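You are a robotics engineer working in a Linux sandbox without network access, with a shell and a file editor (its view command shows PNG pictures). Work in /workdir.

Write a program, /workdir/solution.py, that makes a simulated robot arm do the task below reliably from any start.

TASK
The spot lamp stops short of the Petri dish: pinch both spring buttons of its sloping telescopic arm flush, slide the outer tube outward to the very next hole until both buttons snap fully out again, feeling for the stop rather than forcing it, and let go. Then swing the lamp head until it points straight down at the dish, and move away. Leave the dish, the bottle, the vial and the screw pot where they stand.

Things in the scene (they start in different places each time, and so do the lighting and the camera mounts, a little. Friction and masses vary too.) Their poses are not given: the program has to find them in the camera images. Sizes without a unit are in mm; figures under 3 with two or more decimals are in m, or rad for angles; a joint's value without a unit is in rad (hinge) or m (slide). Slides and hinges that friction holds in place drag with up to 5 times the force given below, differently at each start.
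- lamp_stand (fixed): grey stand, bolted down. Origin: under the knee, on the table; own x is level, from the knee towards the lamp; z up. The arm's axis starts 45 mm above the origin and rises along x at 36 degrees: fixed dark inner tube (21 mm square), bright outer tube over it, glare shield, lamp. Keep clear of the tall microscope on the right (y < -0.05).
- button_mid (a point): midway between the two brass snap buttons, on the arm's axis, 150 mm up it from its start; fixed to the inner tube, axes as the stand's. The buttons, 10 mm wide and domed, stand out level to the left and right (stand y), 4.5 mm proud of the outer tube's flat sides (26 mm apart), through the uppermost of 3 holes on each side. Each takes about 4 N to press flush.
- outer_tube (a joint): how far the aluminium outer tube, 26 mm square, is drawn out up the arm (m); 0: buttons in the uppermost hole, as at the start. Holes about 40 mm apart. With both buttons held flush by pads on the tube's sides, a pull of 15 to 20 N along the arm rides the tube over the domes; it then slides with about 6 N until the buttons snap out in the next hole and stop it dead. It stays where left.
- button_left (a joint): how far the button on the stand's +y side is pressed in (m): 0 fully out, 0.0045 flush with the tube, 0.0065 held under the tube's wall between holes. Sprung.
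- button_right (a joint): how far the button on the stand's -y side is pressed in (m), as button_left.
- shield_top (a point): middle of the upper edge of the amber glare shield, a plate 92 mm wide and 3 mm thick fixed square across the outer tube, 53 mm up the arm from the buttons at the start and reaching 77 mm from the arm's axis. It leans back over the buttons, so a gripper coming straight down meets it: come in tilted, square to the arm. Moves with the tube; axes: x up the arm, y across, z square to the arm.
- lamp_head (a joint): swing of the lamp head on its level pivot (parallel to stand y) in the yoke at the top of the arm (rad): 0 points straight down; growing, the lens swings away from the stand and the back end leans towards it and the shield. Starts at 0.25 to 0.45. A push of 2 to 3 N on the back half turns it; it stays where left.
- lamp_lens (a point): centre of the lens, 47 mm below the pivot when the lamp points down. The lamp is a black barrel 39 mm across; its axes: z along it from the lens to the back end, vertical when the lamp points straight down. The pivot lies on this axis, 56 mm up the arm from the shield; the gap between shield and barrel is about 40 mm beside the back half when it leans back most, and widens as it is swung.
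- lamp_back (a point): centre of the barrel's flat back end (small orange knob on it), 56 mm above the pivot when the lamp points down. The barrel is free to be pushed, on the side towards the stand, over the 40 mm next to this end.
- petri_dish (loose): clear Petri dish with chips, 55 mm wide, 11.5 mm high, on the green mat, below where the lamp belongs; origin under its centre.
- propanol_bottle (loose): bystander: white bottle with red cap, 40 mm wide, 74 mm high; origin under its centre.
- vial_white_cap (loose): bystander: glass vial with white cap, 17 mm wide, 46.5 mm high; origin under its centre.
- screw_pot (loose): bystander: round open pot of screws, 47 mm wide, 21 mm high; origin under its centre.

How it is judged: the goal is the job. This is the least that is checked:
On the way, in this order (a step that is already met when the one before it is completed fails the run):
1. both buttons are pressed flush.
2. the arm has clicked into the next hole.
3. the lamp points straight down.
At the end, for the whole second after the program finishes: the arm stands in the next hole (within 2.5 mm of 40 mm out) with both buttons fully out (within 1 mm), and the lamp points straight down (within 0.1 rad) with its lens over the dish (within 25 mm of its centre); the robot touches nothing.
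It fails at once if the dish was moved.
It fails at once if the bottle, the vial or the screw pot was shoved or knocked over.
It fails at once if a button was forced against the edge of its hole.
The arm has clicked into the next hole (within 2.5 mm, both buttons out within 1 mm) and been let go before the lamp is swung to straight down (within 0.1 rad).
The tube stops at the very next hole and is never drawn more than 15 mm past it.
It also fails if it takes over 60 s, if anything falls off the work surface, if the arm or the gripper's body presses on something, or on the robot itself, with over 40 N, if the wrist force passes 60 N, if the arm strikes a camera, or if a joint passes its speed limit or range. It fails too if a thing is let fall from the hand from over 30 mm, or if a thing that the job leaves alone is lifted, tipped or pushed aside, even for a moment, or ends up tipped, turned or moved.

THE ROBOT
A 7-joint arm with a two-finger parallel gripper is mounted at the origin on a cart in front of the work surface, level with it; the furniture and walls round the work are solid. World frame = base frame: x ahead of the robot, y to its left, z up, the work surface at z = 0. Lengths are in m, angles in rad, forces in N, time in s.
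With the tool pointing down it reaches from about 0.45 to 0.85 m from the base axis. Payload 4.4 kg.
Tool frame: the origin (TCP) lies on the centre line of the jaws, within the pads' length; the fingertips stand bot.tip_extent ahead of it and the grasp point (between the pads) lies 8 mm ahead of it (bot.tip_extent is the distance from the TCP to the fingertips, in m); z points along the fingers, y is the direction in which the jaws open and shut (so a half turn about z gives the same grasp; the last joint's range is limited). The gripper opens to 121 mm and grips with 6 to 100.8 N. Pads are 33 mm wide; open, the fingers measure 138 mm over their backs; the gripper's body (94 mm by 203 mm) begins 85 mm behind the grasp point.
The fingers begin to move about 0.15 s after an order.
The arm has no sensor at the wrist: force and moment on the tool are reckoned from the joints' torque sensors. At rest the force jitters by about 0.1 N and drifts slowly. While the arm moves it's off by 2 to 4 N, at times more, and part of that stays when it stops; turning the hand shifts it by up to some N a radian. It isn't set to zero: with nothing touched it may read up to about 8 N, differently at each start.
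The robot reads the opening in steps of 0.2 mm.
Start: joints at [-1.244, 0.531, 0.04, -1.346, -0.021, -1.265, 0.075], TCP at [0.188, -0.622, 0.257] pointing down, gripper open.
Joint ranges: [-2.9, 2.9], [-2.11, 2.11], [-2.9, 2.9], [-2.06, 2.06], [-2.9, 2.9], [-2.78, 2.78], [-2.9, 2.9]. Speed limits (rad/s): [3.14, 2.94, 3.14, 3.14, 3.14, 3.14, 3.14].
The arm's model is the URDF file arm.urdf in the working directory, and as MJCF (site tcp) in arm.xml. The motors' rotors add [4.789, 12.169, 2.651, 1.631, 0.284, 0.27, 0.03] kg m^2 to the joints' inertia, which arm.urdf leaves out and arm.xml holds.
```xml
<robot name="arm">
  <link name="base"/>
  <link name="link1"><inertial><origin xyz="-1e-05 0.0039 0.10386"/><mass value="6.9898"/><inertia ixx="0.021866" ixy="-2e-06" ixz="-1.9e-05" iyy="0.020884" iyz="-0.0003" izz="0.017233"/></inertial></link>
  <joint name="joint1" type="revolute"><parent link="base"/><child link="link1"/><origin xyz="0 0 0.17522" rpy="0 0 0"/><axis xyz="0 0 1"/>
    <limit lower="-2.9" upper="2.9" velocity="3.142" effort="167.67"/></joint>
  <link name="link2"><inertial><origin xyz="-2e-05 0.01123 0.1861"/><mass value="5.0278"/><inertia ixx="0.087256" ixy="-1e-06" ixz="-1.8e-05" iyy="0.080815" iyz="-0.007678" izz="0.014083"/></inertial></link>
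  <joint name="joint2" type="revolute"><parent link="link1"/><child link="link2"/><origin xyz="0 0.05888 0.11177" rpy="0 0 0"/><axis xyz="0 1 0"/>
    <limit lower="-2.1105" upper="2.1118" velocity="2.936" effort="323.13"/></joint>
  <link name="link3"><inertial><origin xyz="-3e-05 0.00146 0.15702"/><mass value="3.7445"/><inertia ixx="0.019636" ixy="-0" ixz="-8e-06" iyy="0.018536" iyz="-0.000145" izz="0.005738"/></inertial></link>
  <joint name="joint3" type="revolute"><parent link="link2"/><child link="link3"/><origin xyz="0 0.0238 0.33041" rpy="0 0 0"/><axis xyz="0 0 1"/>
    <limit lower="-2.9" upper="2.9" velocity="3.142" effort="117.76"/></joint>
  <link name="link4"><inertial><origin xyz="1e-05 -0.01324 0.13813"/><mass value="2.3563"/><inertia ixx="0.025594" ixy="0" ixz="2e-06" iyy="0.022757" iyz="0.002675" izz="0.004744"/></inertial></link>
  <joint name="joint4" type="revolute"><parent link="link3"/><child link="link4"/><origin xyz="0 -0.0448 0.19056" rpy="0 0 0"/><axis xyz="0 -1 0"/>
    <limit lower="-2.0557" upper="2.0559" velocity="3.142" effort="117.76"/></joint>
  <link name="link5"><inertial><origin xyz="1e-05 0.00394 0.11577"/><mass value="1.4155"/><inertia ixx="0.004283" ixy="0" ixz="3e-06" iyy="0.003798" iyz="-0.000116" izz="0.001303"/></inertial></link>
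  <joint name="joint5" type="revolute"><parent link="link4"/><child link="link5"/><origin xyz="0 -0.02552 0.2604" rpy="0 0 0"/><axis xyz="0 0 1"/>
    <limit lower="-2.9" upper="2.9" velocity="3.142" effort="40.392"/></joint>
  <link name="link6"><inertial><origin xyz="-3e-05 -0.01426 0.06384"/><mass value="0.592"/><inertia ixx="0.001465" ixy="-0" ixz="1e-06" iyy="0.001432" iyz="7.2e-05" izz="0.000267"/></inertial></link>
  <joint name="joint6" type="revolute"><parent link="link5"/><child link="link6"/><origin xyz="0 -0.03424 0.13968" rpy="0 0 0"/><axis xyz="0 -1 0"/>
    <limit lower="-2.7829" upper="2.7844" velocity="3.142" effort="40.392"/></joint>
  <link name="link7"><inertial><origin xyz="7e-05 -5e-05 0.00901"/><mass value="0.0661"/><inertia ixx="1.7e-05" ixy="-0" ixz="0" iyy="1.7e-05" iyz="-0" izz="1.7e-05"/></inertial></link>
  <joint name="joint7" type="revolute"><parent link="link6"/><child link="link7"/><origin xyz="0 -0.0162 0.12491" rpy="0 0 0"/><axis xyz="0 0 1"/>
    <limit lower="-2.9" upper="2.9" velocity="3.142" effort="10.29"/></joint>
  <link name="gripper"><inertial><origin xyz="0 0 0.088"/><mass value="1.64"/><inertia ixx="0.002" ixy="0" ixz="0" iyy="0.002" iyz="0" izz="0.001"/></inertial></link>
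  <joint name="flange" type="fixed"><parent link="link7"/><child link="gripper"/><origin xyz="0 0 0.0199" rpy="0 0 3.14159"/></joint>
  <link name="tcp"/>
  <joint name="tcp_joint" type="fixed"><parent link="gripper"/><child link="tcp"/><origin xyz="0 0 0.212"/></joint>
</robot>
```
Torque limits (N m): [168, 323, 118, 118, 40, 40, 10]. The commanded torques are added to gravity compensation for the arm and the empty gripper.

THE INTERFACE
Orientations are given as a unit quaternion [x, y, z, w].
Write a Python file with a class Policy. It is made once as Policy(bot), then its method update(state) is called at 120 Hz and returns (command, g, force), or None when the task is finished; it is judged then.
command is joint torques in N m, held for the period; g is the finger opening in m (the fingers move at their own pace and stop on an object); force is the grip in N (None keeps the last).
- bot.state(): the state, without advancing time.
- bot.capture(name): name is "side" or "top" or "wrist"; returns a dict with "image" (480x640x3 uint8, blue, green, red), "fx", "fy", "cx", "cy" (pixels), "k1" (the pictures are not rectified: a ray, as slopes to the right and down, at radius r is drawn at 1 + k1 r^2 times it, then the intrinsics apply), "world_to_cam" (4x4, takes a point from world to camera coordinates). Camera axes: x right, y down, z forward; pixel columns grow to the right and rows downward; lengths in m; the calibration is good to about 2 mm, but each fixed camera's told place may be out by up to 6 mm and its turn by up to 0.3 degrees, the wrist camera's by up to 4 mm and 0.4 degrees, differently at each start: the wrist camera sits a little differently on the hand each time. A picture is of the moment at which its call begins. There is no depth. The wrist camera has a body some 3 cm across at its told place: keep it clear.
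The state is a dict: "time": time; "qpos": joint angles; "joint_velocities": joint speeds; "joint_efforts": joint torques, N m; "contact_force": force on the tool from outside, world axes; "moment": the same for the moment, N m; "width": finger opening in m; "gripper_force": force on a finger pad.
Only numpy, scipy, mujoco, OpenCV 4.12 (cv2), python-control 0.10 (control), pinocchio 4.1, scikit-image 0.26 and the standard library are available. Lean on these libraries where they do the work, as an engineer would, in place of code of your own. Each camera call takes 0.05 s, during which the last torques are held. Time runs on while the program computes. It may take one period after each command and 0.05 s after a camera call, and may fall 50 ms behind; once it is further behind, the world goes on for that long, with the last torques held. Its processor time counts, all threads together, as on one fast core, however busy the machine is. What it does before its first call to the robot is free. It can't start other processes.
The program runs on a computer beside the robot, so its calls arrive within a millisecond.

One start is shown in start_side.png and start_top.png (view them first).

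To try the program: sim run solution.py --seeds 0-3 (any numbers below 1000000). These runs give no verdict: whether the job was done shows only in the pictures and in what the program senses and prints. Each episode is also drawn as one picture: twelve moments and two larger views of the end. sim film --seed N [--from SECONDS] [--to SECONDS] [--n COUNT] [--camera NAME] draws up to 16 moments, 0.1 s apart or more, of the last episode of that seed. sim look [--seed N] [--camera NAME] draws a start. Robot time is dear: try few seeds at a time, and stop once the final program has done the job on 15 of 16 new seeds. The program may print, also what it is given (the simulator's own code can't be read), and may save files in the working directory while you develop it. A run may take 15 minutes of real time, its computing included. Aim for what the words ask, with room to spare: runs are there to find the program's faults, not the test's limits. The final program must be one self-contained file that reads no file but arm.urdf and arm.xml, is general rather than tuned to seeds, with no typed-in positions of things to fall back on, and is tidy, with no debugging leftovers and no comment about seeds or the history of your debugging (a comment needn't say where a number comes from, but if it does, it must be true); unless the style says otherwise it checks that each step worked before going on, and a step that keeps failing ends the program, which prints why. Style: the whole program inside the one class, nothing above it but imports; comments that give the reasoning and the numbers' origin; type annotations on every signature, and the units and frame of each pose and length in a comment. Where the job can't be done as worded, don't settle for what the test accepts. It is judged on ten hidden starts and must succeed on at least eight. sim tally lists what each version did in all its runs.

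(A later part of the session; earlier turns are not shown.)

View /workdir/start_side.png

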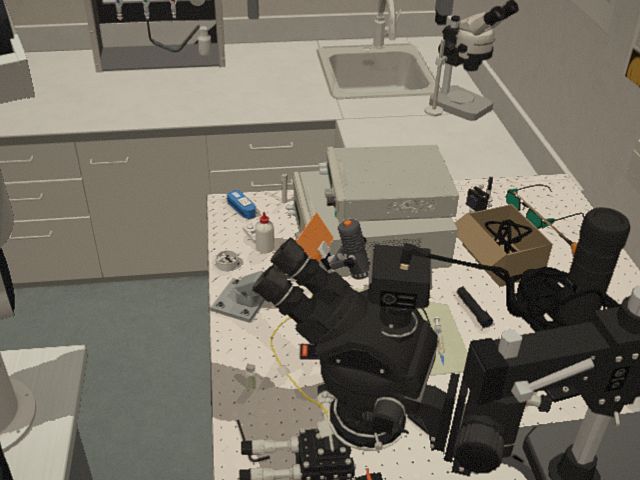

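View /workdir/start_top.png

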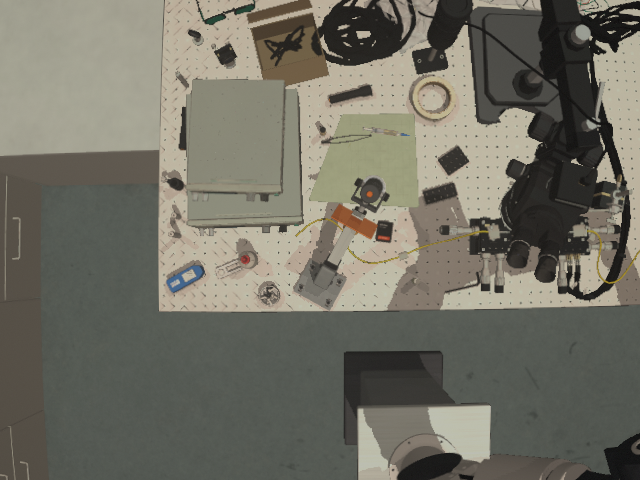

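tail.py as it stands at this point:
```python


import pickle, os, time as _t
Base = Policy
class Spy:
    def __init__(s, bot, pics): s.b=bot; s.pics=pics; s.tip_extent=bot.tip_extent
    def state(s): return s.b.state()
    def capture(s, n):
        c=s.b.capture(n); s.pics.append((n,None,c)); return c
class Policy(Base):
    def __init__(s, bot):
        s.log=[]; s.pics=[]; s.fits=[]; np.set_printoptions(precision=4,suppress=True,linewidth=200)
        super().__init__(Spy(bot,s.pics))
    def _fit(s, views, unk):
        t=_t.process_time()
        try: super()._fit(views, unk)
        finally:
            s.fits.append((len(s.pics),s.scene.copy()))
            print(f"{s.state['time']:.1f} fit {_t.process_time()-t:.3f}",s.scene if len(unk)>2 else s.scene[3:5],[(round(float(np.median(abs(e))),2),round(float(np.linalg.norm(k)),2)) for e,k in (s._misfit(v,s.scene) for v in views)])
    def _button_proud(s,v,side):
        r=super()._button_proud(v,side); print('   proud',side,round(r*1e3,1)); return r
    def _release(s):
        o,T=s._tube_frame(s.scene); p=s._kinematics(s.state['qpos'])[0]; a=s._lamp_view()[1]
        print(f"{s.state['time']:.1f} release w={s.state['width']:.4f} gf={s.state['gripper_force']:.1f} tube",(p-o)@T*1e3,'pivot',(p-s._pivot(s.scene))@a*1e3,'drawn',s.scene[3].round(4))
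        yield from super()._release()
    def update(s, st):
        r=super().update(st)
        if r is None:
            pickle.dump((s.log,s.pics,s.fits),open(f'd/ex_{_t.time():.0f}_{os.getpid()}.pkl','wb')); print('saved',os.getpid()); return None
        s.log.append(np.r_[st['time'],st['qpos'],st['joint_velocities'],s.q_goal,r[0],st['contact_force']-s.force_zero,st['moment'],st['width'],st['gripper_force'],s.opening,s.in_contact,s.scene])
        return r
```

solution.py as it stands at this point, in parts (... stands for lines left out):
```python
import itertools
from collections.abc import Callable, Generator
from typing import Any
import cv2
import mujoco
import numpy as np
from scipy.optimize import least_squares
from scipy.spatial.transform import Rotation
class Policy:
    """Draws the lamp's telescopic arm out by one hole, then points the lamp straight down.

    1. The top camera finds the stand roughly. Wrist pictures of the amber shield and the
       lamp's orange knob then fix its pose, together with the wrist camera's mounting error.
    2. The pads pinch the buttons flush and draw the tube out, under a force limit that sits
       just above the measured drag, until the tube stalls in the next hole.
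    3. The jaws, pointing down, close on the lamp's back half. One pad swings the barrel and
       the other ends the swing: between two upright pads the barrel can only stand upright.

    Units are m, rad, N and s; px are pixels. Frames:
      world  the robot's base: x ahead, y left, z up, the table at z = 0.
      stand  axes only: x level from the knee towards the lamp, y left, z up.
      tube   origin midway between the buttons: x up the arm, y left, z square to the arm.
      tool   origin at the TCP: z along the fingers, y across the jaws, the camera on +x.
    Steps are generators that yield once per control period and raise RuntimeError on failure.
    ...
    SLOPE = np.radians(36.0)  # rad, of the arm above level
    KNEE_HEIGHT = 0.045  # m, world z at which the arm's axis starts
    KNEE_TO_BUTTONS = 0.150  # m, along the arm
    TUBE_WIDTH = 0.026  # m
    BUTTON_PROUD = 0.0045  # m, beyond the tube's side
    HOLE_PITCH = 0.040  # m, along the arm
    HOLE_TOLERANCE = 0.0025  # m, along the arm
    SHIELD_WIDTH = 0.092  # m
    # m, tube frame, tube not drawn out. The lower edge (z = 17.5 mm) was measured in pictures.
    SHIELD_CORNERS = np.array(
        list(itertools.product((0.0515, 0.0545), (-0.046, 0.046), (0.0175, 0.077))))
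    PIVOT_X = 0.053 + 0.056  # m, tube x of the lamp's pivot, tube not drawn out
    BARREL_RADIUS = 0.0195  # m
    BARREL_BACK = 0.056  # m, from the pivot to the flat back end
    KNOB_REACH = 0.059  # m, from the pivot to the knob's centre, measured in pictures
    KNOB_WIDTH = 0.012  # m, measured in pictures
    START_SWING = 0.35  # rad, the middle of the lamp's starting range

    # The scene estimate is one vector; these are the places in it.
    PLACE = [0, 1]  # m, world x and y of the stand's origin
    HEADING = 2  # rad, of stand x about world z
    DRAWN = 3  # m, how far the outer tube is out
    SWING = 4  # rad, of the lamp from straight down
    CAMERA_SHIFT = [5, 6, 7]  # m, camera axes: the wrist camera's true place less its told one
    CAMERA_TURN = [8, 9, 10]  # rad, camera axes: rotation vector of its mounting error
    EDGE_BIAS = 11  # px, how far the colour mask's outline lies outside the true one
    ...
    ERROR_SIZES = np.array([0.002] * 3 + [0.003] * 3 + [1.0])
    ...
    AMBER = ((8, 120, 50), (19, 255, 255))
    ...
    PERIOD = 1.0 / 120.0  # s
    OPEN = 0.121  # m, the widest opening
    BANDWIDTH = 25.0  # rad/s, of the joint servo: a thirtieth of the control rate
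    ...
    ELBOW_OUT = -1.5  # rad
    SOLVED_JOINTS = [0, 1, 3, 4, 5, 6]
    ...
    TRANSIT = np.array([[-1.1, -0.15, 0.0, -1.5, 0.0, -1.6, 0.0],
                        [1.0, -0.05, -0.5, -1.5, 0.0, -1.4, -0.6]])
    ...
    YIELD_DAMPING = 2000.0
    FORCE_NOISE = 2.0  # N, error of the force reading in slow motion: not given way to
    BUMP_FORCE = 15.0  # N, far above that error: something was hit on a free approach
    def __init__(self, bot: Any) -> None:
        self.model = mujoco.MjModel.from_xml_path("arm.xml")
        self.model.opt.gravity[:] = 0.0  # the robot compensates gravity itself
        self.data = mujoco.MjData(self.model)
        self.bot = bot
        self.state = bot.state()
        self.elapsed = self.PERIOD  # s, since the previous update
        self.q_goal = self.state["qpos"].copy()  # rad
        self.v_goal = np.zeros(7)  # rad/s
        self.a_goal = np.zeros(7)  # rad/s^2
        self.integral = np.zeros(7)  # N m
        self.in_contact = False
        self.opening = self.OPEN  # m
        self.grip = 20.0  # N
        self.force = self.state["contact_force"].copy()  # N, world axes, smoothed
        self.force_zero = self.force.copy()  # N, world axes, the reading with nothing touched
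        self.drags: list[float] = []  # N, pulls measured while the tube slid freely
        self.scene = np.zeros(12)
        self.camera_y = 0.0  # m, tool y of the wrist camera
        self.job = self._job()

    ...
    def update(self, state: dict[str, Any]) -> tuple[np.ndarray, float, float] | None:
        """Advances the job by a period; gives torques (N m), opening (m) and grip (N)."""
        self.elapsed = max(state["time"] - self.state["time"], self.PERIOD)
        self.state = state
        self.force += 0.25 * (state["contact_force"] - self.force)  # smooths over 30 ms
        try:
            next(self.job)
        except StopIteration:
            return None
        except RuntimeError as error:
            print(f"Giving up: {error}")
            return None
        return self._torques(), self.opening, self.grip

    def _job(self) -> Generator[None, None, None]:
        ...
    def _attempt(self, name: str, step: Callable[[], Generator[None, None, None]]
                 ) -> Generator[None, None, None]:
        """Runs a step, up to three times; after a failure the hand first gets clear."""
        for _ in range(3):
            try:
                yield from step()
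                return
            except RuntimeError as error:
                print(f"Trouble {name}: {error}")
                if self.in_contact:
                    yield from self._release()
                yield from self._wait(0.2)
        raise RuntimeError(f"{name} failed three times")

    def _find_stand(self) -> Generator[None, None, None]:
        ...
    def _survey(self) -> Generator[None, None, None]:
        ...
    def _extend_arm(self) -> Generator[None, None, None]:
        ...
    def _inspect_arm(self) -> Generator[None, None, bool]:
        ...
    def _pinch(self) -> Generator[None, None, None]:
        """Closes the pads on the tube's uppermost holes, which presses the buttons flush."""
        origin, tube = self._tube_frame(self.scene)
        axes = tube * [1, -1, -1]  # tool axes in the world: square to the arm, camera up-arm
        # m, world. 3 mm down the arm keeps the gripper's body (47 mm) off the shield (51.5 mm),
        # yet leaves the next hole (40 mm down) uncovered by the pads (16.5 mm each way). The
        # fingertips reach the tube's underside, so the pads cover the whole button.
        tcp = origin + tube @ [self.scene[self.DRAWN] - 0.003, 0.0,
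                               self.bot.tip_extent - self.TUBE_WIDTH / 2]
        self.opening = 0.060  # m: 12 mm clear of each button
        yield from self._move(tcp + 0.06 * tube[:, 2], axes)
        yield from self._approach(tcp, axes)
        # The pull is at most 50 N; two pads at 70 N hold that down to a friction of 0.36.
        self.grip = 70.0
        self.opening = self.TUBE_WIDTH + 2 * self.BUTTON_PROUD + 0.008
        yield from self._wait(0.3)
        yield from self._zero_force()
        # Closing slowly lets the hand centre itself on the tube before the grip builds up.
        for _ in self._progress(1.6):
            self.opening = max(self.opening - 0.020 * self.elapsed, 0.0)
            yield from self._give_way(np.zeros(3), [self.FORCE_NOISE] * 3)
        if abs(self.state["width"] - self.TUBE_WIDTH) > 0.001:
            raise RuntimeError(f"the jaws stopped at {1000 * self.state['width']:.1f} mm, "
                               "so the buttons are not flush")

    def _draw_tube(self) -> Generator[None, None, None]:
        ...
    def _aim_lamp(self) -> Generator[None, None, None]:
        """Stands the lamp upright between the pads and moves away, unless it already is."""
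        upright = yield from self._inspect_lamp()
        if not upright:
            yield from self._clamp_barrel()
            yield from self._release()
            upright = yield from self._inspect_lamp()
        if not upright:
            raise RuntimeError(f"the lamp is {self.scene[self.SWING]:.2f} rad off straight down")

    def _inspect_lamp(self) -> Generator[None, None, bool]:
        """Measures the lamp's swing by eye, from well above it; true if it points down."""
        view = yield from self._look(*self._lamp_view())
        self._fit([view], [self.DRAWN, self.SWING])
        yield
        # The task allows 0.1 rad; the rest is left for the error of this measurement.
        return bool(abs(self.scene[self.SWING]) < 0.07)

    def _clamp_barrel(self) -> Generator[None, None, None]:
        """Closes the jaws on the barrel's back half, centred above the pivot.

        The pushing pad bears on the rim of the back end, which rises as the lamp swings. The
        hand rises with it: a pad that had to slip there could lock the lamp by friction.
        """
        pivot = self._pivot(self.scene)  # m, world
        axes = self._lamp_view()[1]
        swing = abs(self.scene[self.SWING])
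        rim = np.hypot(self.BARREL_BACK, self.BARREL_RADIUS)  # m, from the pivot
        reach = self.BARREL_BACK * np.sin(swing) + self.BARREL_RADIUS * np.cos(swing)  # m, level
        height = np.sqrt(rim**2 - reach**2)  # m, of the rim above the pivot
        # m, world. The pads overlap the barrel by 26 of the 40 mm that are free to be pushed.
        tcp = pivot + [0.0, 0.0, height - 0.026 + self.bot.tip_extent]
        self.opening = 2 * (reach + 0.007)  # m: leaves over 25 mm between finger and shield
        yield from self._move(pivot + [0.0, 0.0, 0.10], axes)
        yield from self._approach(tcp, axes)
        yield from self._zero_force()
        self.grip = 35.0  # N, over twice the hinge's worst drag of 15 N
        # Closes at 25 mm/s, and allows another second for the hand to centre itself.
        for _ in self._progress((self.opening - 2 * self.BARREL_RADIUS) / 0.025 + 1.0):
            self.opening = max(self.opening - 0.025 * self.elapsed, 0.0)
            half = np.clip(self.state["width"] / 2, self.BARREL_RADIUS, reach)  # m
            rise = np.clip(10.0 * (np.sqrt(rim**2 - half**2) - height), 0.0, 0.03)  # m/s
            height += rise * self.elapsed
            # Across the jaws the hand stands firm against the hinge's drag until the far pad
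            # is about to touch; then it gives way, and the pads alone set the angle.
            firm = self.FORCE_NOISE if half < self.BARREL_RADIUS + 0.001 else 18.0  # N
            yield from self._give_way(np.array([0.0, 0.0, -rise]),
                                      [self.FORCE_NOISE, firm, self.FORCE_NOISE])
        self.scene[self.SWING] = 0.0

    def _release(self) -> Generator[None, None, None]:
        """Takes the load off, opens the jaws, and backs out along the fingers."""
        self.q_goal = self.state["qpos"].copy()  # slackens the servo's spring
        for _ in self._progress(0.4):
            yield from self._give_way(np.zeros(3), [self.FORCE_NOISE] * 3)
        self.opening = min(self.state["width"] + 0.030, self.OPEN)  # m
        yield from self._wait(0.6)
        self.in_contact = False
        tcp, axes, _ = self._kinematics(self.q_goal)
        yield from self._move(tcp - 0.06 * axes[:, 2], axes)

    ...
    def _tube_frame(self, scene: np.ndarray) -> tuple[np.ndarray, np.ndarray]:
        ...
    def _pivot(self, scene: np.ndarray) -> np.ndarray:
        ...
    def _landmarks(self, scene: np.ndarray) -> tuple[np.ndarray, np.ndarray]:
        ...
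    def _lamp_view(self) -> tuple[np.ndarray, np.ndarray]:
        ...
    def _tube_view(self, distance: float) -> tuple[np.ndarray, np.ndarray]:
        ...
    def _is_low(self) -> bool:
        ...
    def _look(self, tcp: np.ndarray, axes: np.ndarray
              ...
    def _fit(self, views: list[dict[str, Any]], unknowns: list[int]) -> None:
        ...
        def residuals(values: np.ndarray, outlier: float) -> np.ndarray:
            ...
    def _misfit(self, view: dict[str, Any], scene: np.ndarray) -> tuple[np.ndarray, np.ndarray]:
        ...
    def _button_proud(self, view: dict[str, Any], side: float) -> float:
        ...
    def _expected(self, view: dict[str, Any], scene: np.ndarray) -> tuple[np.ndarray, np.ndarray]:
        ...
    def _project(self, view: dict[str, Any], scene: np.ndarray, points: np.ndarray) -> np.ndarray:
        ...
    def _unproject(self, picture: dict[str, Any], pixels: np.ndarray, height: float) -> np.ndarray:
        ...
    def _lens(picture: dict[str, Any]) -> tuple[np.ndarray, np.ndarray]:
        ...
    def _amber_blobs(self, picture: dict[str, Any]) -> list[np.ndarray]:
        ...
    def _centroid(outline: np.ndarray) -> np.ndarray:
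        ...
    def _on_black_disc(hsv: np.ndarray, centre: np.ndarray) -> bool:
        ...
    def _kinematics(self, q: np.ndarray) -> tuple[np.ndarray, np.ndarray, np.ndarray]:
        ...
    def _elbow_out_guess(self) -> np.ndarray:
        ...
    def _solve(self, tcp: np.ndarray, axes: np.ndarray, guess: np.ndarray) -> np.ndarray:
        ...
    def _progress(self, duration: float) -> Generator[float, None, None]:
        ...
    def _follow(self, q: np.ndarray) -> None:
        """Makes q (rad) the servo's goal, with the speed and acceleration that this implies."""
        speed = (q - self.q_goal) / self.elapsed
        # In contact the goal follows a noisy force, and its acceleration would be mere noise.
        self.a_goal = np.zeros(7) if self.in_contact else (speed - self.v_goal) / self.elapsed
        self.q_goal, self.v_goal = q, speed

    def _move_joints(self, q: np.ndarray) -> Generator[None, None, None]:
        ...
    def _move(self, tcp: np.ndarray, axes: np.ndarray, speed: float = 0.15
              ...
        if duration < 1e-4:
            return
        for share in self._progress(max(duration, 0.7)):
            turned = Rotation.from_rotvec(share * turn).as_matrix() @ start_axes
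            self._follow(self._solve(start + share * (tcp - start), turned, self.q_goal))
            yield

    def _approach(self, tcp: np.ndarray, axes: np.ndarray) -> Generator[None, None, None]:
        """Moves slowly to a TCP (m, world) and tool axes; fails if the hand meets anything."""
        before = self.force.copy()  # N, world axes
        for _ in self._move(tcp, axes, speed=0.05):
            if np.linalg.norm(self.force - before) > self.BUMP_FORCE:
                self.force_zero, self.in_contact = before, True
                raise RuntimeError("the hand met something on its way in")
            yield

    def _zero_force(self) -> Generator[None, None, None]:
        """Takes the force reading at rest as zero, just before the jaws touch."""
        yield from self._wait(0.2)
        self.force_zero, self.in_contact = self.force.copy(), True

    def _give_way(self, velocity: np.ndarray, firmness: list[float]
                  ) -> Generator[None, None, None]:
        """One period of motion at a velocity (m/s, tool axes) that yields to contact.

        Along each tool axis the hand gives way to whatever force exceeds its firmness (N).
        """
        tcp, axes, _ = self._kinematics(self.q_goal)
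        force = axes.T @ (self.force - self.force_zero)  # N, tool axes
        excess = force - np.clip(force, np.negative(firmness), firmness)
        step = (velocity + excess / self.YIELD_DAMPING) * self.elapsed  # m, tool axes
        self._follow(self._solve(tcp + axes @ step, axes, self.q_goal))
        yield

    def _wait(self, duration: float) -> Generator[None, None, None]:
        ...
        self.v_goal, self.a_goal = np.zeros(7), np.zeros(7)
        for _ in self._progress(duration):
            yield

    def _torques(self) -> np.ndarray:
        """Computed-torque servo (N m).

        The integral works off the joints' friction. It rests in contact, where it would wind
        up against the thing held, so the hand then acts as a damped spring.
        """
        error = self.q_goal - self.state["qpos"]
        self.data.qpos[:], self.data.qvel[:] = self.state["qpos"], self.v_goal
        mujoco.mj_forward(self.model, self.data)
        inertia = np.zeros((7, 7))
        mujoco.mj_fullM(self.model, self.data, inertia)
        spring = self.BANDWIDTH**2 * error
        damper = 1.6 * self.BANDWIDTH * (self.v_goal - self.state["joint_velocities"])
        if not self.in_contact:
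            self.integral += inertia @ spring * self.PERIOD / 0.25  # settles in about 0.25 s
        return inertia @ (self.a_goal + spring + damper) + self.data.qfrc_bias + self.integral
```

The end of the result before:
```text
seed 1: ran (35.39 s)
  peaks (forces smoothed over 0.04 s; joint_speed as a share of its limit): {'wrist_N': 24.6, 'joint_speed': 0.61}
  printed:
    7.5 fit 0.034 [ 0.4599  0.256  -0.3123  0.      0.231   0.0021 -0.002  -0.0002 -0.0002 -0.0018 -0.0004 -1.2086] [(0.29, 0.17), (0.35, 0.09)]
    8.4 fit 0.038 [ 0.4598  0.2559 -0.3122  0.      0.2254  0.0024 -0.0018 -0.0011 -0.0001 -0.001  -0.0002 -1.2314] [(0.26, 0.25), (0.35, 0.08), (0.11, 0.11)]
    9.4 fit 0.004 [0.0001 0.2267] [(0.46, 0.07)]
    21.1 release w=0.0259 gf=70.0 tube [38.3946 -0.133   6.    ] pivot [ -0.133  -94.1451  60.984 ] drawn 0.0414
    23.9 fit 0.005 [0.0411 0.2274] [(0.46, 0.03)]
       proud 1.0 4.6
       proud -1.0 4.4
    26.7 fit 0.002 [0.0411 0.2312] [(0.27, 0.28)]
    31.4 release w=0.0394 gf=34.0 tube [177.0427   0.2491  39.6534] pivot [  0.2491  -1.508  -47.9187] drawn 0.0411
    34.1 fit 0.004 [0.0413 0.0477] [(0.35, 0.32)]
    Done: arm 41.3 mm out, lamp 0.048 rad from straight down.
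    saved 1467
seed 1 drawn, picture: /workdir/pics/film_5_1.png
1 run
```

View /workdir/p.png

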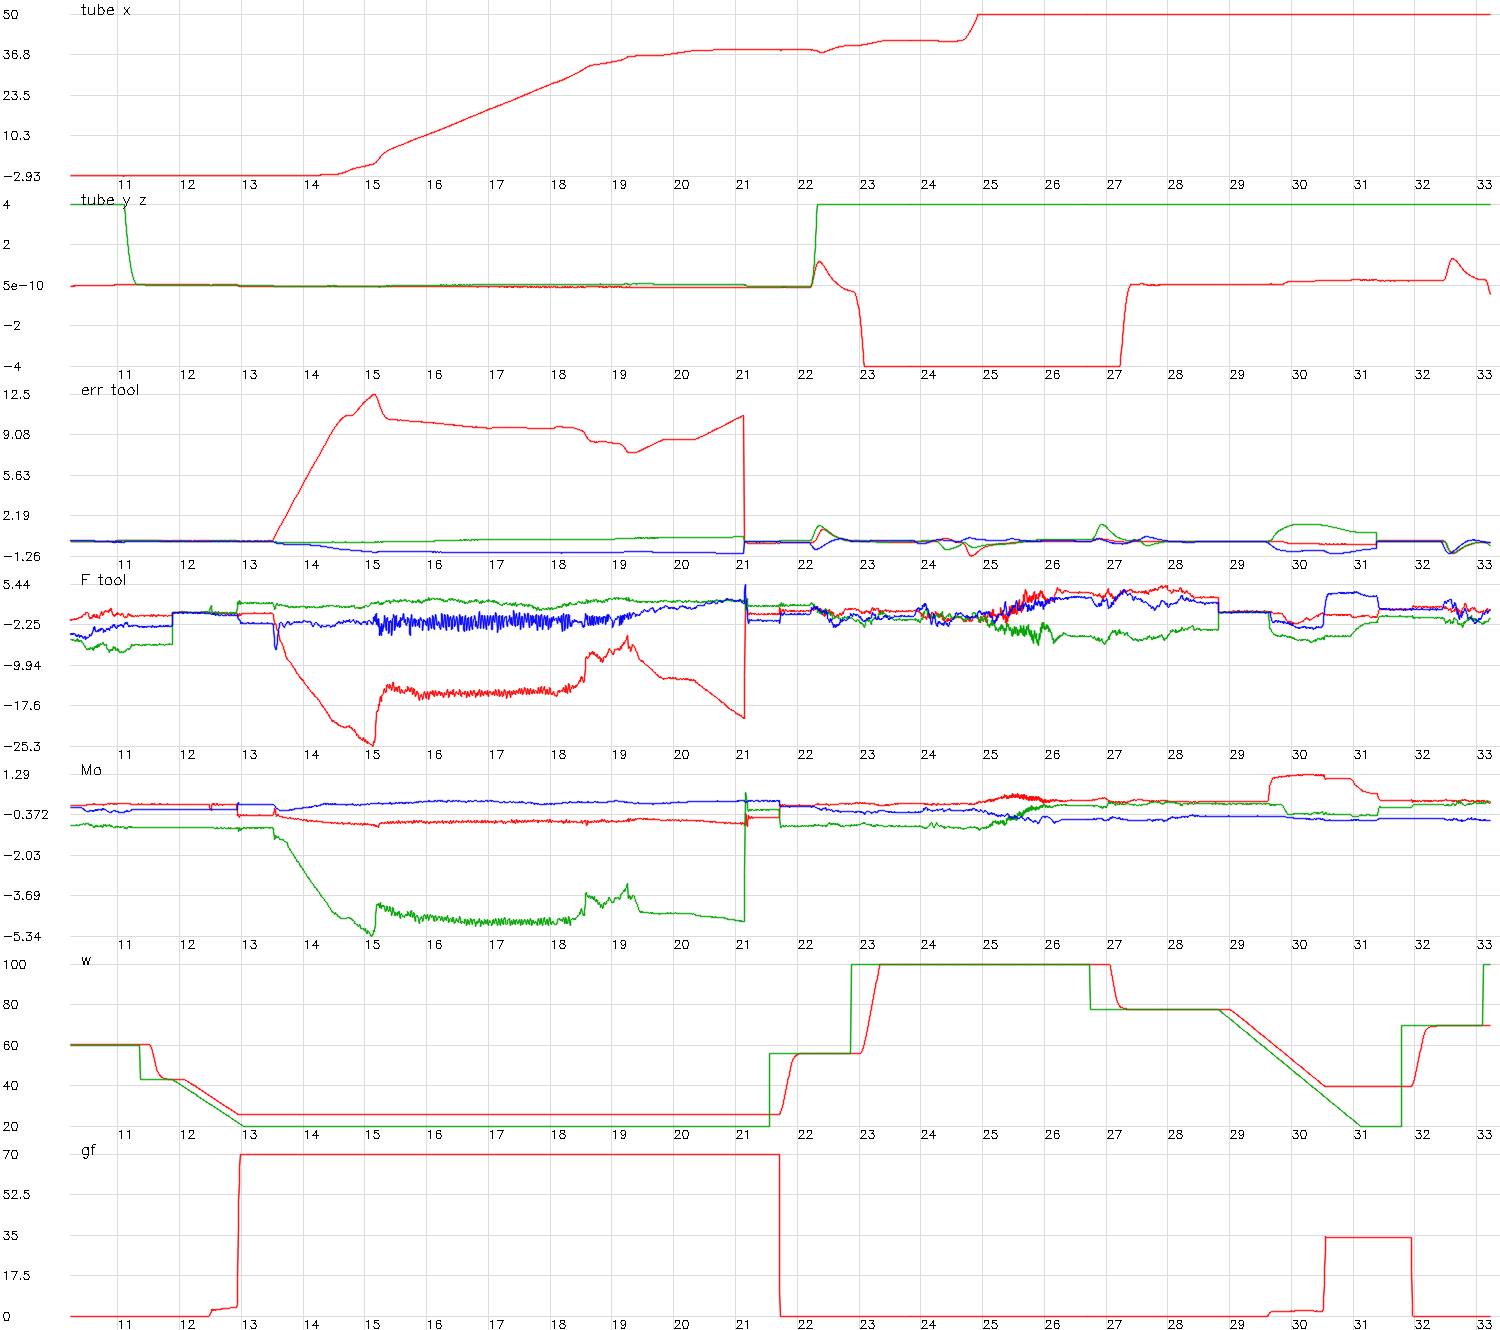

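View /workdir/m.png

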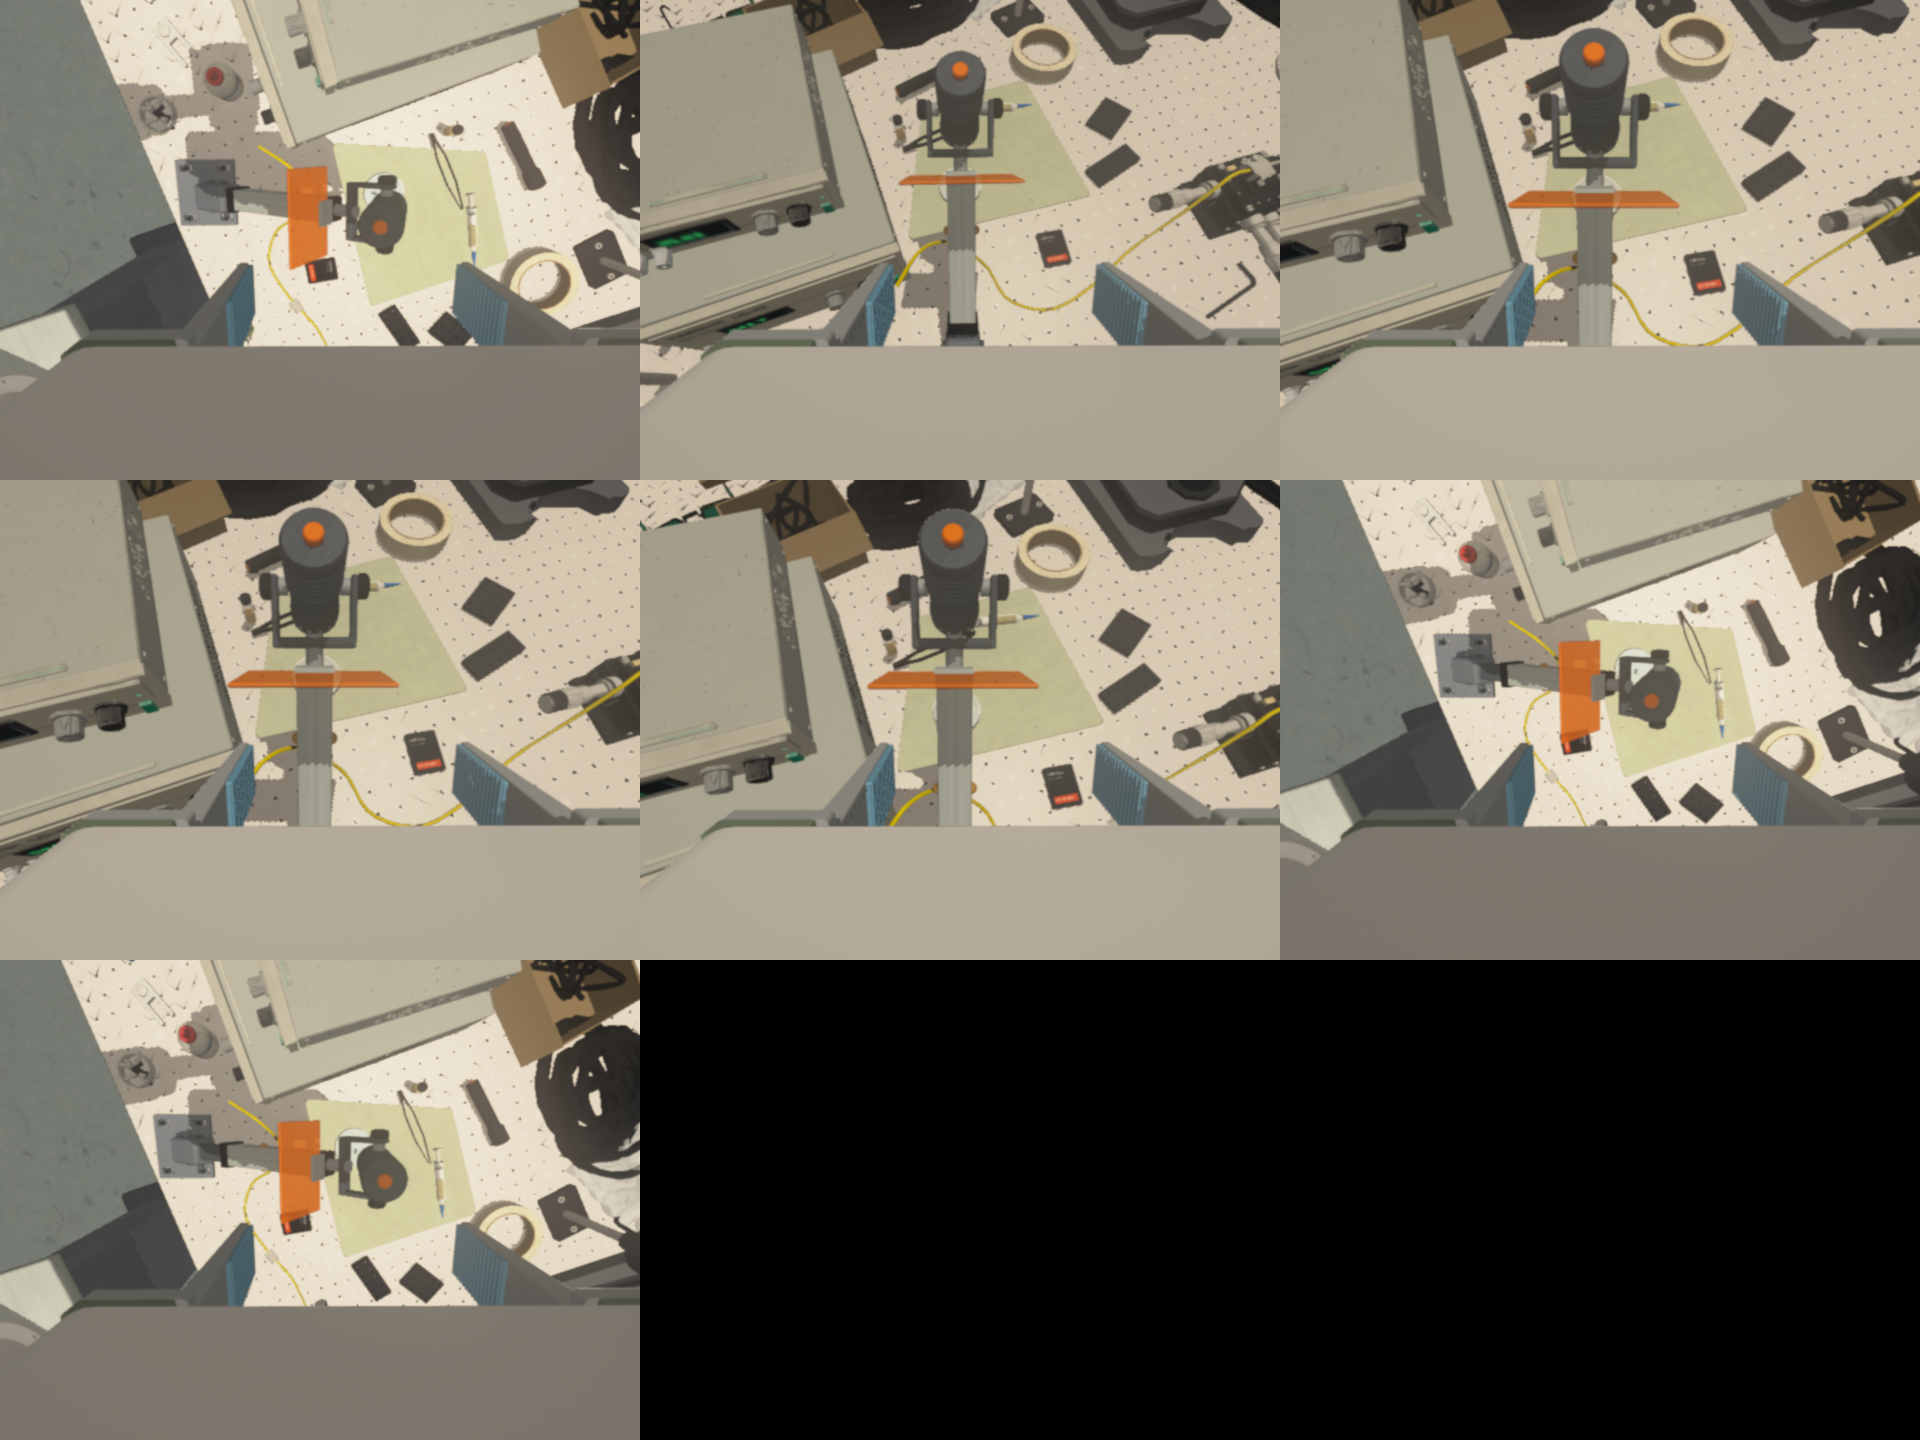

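```bash
cd /workdir; cat > t6.py <<'E'
import pickle,glob,cv2,numpy as np
from solution import Policy
st,c=pickle.load(open(sorted(glob.glob('d/info*'))[0],'rb'))
class B:
    tip_extent=.019
    def state(s): return st
p=Policy(B())
fs=sorted(glob.glob('d/ex_*'))
rows=[]
for f,idx in ((fs[-2],(2,3,4)),(fs[-1],(2,4,8))):
    log,pics,fits=pickle.load(open(f,'rb')); row=[]
    for i in idx:
        v=pics[i][2]; sc=[s for n,s in fits if n>=max(i+1,5)][0]
        o,T=p._tube_frame(sc); P=p._pivot(sc); Z=7
        c0=p._project(v,sc,P[None])[0].astype(int)-[48,70]
        im=cv2.resize(v['image'][c0[1]:c0[1]+120,c0[0]:c0[0]+96],None,fx=Z,fy=Z,interpolation=2)
        def dr(pts,col): cv2.polylines(im,[((p._project(v,sc,np.array(pts))-c0+.5)*Z).astype('i4')],False,col,1)
        a=np.linspace(0,6.29,50)[:,None]
        dr([P-.045*T[:,1],P+.045*T[:,1]],(0,0,255))
        for y in(-.035,.035): dr(P+y*T[:,1]+.0085*(np.cos(a)*T[:,0]+np.sin(a)*T[:,2]),(0,255,0))
        ax=(p._landmarks(sc)[1]-P)/.059; e=np.cross(T[:,1],ax)
        for h in(.056,-.047): dr(P+h*ax+.0195*(np.cos(a)*e+np.sin(a)*T[:,1]),(0,255,255))
        row.append(im)
    rows.append(np.hstack(row))
cv2.imwrite('m2.png',np.vstack(rows))
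E
python t6.py
```

View /workdir/m2.png

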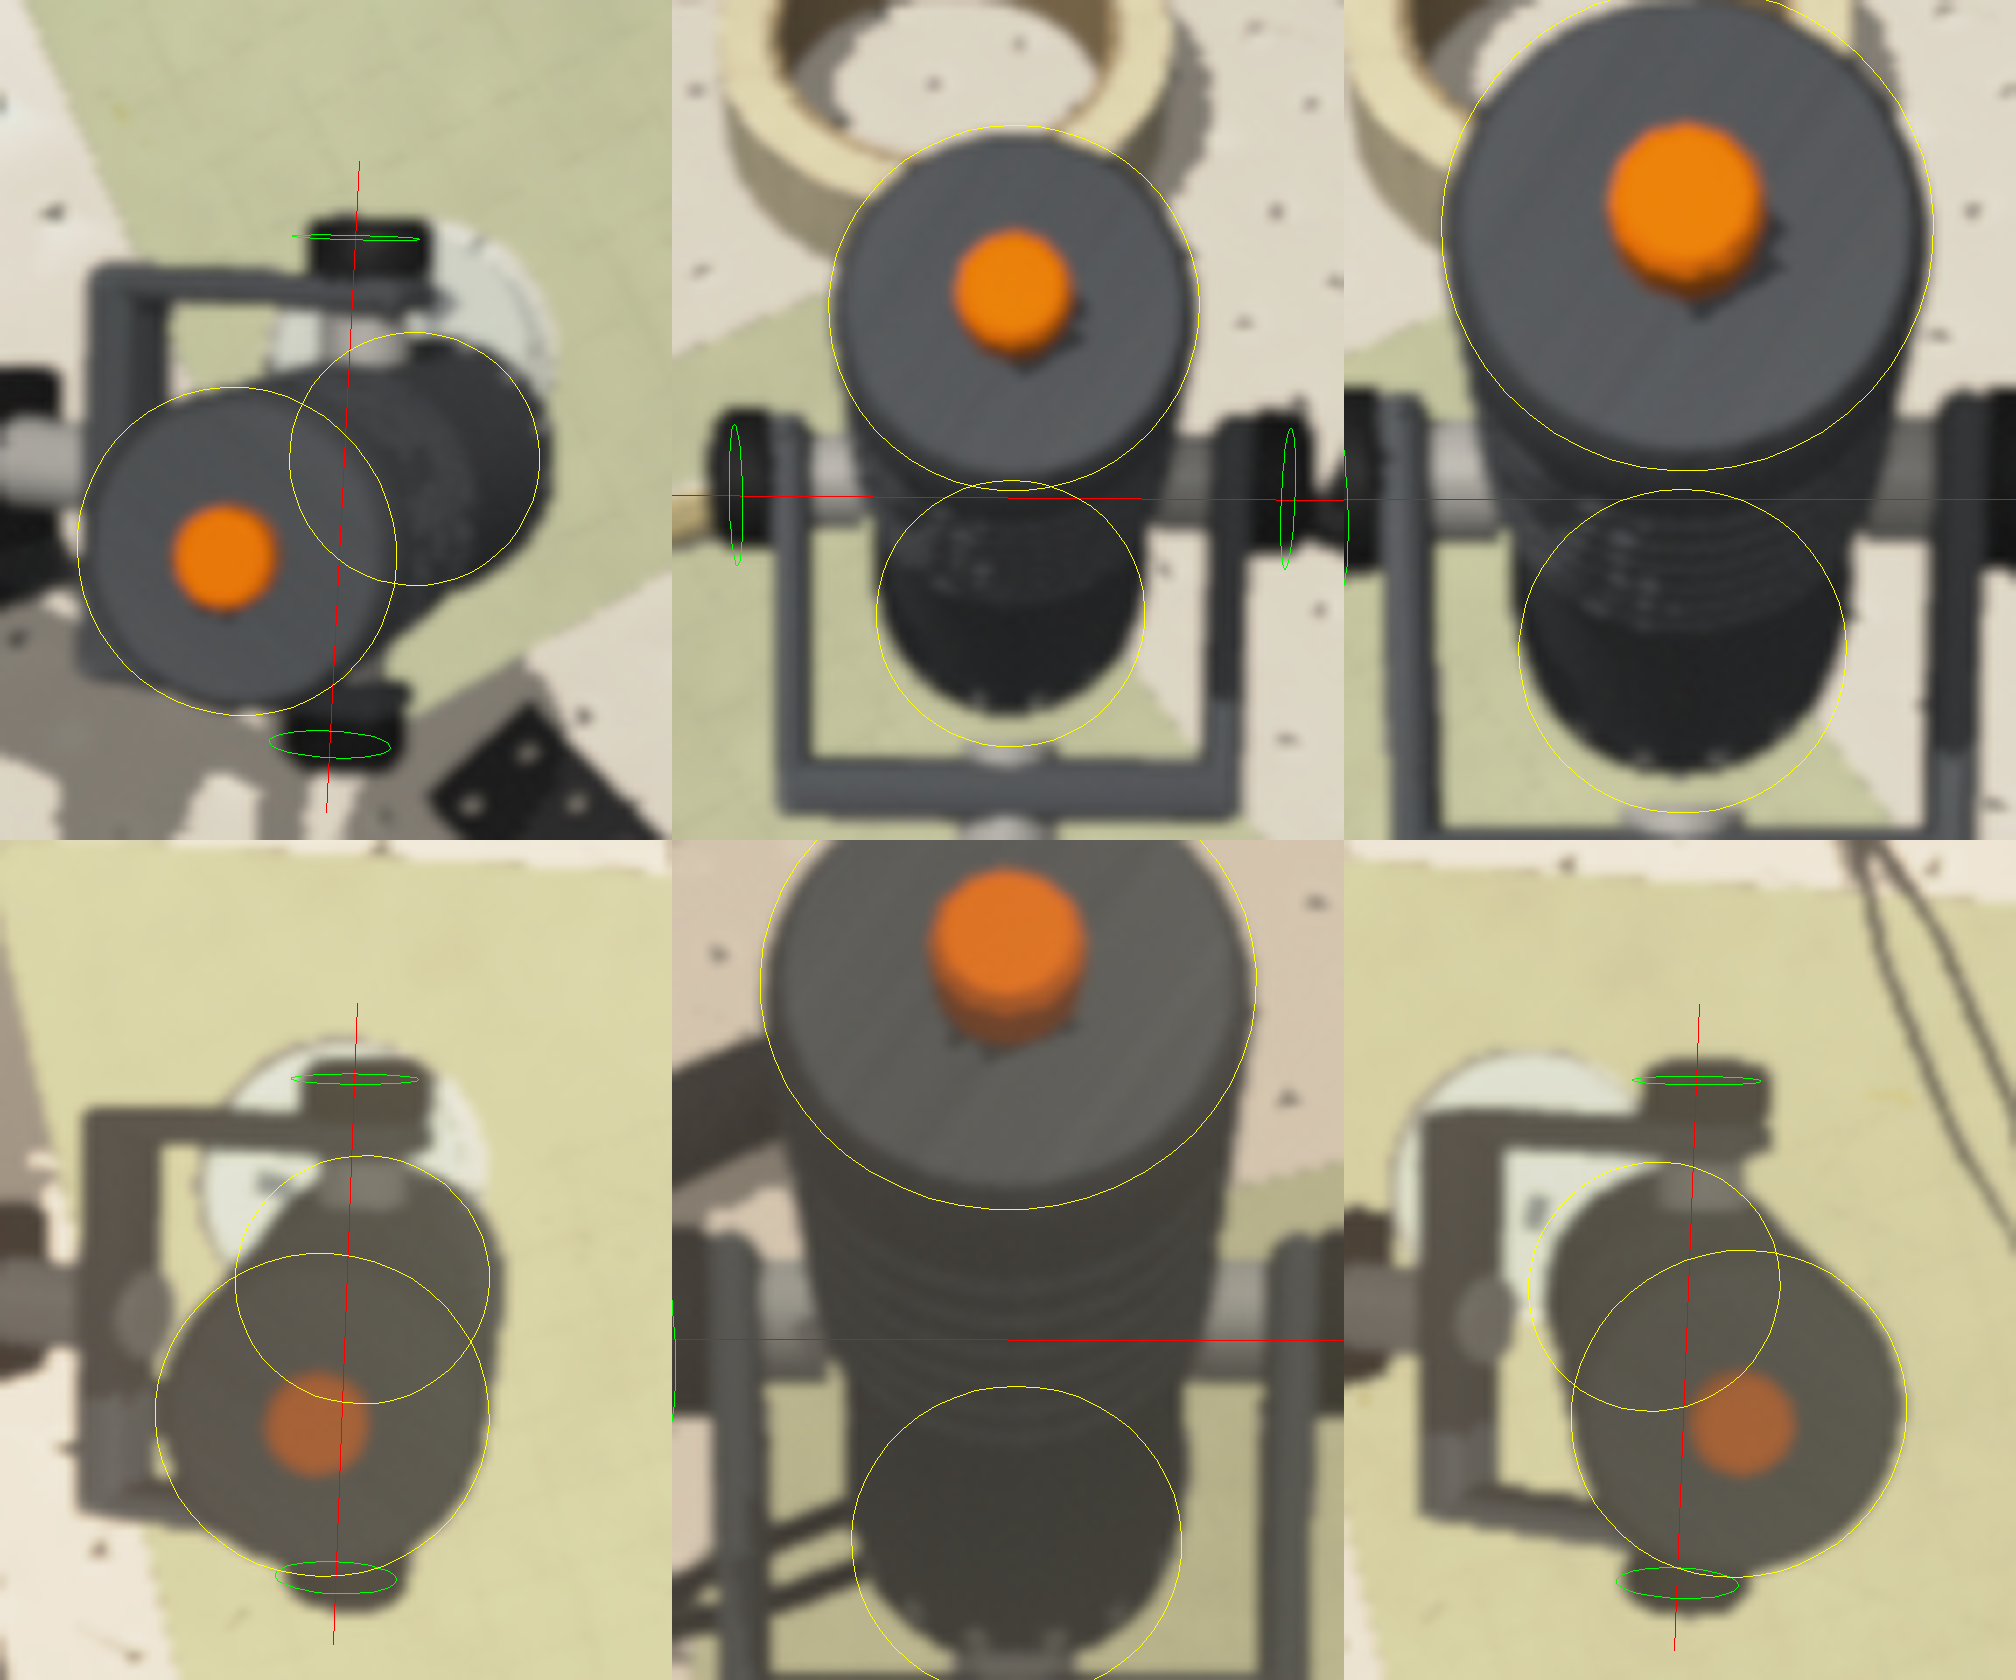

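```bash
cd /workdir; python - <<'E'
s=open('solution.py').read()
def rep(a,b):
    global s
    assert s.count(a)==1,a
    s=s.replace(a,b)
def between(a,b,new):
    global s
    i=s.index(a); j=s.index(b,i); s=s[:i]+new+s[j:]
rep('''    3. The jaws, pointing down, close on the lamp's back half. One pad swings the barrel and
       the other ends the swing: between two upright pads the barrel can only stand upright.
''','''    3. The open jaws come down astride the lamp's back half, and one pad pushes the barrel
       upright. Wrist pictures confirm the tube, the buttons and the lamp's angle.
''')
rep('''    PIVOT_X = 0.053 + 0.056  # m, tube x of the lamp's pivot, tube not drawn out
''','''    # m, tube x of the lamp's pivot, tube not drawn out. Measured in pictures against the
    # shield's outline: 2 mm more than the description's 53 + 56 mm.
    PIVOT_X = 0.111
''')
rep("Stands the lamp upright between the pads and moves away, unless it already is.","Pushes the lamp upright and moves away, unless it is upright already.")
rep("yield from self._clamp_barrel()","yield from self._push_barrel()")
rep("abs(self.scene[self.SWING]) < 0.07","abs(self.scene[self.SWING]) < 0.05")
rep("# The task allows 0.1 rad; the rest is left","# The task allows 0.1 rad; half of that is left")
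between('    def _clamp_barrel(','    def _release(','''    def _push_barrel(self) -> Generator[None, None, None]:
        """Pushes the barrel's back end with one upright pad until the barrel lies flat on it.

        The jaws stand astride the barrel, so the other pad can undo an overshoot. They never
        clamp it: the friction of two pads would lock it at whatever angle it had. The pad
        bears on the rim of the back end, which rises as the lamp swings, and the hand rises
        with it, for a pad that had to slip there could lock the lamp too.
        """
        pivot = self._pivot(self.scene)  # m, world
        axes = self._lamp_view()[1]
        forward = np.sign(self.scene[self.SWING]) * axes[:, 1]  # world, the way to push
        swing = abs(self.scene[self.SWING])  # rad
        rim = np.hypot(self.BARREL_BACK, self.BARREL_RADIUS)  # m, from the pivot
        # m, level distance by which the rim now lies behind the pivot
        lean = self.BARREL_BACK * np.sin(swing) + self.BARREL_RADIUS * np.cos(swing)
        self.opening = 0.080  # m: the idle pad stays over 15 mm clear of the barrel
        self.grip = 70.0  # N, so that the push cannot spread the jaws

        def tcp_for(behind: float) -> np.ndarray:
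            """TCP (m, world) that puts the pad's face behind (m) the pivot.

            The pad overlaps the barrel by 20 of the 40 mm that are free to be pushed.
            """
            height = np.sqrt(rim**2 - min(behind, lean) ** 2) - 0.020 + self.bot.tip_extent
            return pivot + (self.opening / 2 - behind) * forward + [0.0, 0.0, height]

        def push() -> Generator[None, None, None]:
            for share in self._progress(2.5):
                tcp = tcp_for(start + share * (self.BARREL_RADIUS - start))
                self._follow(self._solve(tcp, axes, self.q_goal))
                yield
            yield from self._wait(0.6)  # the servo's integral takes up the hinge's drag

        start = lean + 0.007  # m: leaves over 20 mm between the finger and the shield
        yield from self._move(tcp_for(start) + [0.0, 0.0, 0.06], axes)
        yield from self._guard(self._move(tcp_for(start), axes, speed=0.05), self.BUMP_FORCE)
        yield from self._guard(push(), 25.0)  # N; the hinge drags with 15 N at worst
        self.scene[self.SWING] = 0.0

''')
between('    def _approach(','    def _give_way(','''    def _guard(self, motion: Generator[None, None, None], limit: float
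               ) -> Generator[None, None, None]:
        """Carries out a motion near the lamp; fails if the force changes by over limit (N)."""
        self.force_zero, self.engaged = self.force.copy(), True
        for _ in motion:
            if np.linalg.norm(self.force - self.force_zero) > limit:
                raise RuntimeError(f"the hand met over {limit:.0f} N of resistance")
            yield

''')
rep("        yield from self._approach(tcp, axes)\n","        yield from self._guard(self._move(tcp, axes, speed=0.05), self.BUMP_FORCE)\n")
rep('''        yield from self._wait(0.3)
        yield from self._zero_force()
''','''        yield from self._wait(0.5)
        self.force_zero = self.force.copy()  # at rest, with nothing touched yet
''')
rep("        self.in_contact = False\n        self.opening = self.OPEN  # m\n","        self.engaged = False  # the fingers are round the tube or the barrel\n        self.yielding = False  # the hand is giving way to contact in this period\n        self.opening = self.OPEN  # m\n")
rep("                if self.in_contact:\n","                if self.engaged:\n")
rep("        self.in_contact = False\n        tcp,","        self.engaged = False\n        tcp,")
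rep("        self.state = state\n","        self.state = state\n        self.yielding = False\n")
rep("        # In contact the goal follows a noisy force, and its acceleration would be mere noise.\n        self.a_goal = np.zeros(7) if self.in_contact","        # A goal that yields follows a noisy force, and its acceleration would be mere noise.\n        self.a_goal = np.zeros(7) if self.yielding")
rep("        tcp, axes, _ = self._kinematics(self.q_goal)\n        force =","        self.yielding = True\n        tcp, axes, _ = self._kinematics(self.q_goal)\n        force =")
rep("if not self.in_contact:","if not self.yielding:")
rep('''It rests in contact, where it would wind
        up against the thing held, so the hand then acts as a damped spring.''','''It rests while the hand yields, where it
        would wind up against the thing held, so the hand then acts as a damped spring.''')
open('solution.py','w').write(s)
E
sed -i 's/s.in_contact/s.engaged/' tail.py
cat > t7.py <<'E'
import pickle,glob,cv2,numpy as np,sys
from solution import Policy
st,c=pickle.load(open(sorted(glob.glob('d/info*'))[0],'rb'))
class B:
    tip_extent=.019
    def state(s): return st
p=Policy(B()); np.set_printoptions(precision=4,suppress=True,linewidth=200)
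for f in sorted(glob.glob('d/ex_*'))[1:]:
    log,pics,fits=pickle.load(open(f,'rb')); V=[q[2] for q in pics[2:5]]
    for kr in (.058,.059,.060,.061):
        p.KNOB_REACH=kr; p.scene=fits[0][1].copy(); p._fit(V,[i for i in range(12) if i!=3])
        print(kr,p.scene,[np.linalg.norm(p._misfit(v,p.scene)[1]).round(2).item() for v in V])
    for _,_,v in pics[2:]:
        if 'knob' in v and np.ndim(v['knob'])==1:
            h=cv2.cvtColor(v['image'],cv2.COLOR_BGR2HSV); k=v['knob'].round().astype(int); mk=np.zeros((480,640),'u1'); cv2.fillPoly(mk,[v['outline'].astype('i4')],1); mk=cv2.erode(mk,np.ones((3,3)))
            print('  knob',h[k[1],k[0]],'shield',np.percentile(h[mk>0],[3,50,97],axis=0).T.ravel())
E
python t7.py
```

```text
0.058 [ 0.4549  0.2017 -0.5329  0.      0.3801 -0.0006 -0.0018 -0.0029 -0.0023  0.0029  0.0004 -1.1726] [0.4, 0.18, 0.18]
0.059 [ 0.455   0.2018 -0.5327  0.      0.3818 -0.001  -0.0017 -0.0036 -0.0025  0.0019  0.0002 -1.1157] [0.01, 0.11, 0.19]
0.06 [ 0.4551  0.2018 -0.5325  0.      0.3832 -0.0014 -0.0016 -0.0044 -0.0027  0.0009  0.0001 -1.0572] [0.39, 0.15, 0.32]
0.061 [ 0.4552  0.2019 -0.5323  0.      0.3843 -0.0018 -0.0015 -0.0052 -0.0028 -0.0001 -0.0001 -0.9902] [0.77, 0.25, 0.48]
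  knob [ 15 244 232] shield [ 13.  14.  14. 200. 208. 237. 134. 155. 182.]
  knob [ 16 244 235] shield [ 13.    14.    15.   152.19 209.   242.   130.   151.   220.  ]
  knob [ 16 244 237] shield [ 13.    14.    15.   155.05 209.5  240.   133.   151.   226.  ]
0.058 [ 0.4598  0.2559 -0.3123  0.      0.2562  0.0025 -0.0018 -0.0009 -0.0001 -0.0008 -0.0001 -1.2424] [0.32, 0.09, 0.15]
0.059 [ 0.4599  0.256  -0.3119  0.      0.2591  0.0022 -0.0018 -0.0018 -0.0002 -0.0017 -0.0002 -1.1969] [0.21, 0.1, 0.06]
0.06 [ 0.46    0.256  -0.3116  0.      0.2619  0.0019 -0.0017 -0.0027 -0.0002 -0.0025 -0.0004 -1.1428] [0.5, 0.22, 0.21]
0.061 [ 0.4601  0.2561 -0.3115  0.      0.2648  0.0015 -0.0017 -0.0037 -0.0003 -0.0034 -0.0006 -1.0877] [0.83, 0.34, 0.36]
  knob [ 12 171 166] shield [ 12.  12.  13. 188. 195. 202. 196. 207. 220.]
  knob [ 12 205 218] shield [ 12.  12.  13. 160. 180. 192. 157. 174. 202.]
  knob [ 13 211 221] shield [ 12.  12.  13. 161. 186. 202. 160. 179. 213.]
  knob [ 13 211 221] shield [ 12.  12.  13. 159. 186. 202. 160. 179. 212.]
  knob [ 13 220 221] shield [ 12.  12.  13. 174. 189. 204. 160. 179. 213.]
  knob [ 12 170 162] shield [ 11.  12.  13. 188. 196. 205. 185. 198. 215.]
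  knob [ 12 169 164] shield [ 11.  12.  13. 186. 196. 206. 185. 198. 215.]
```

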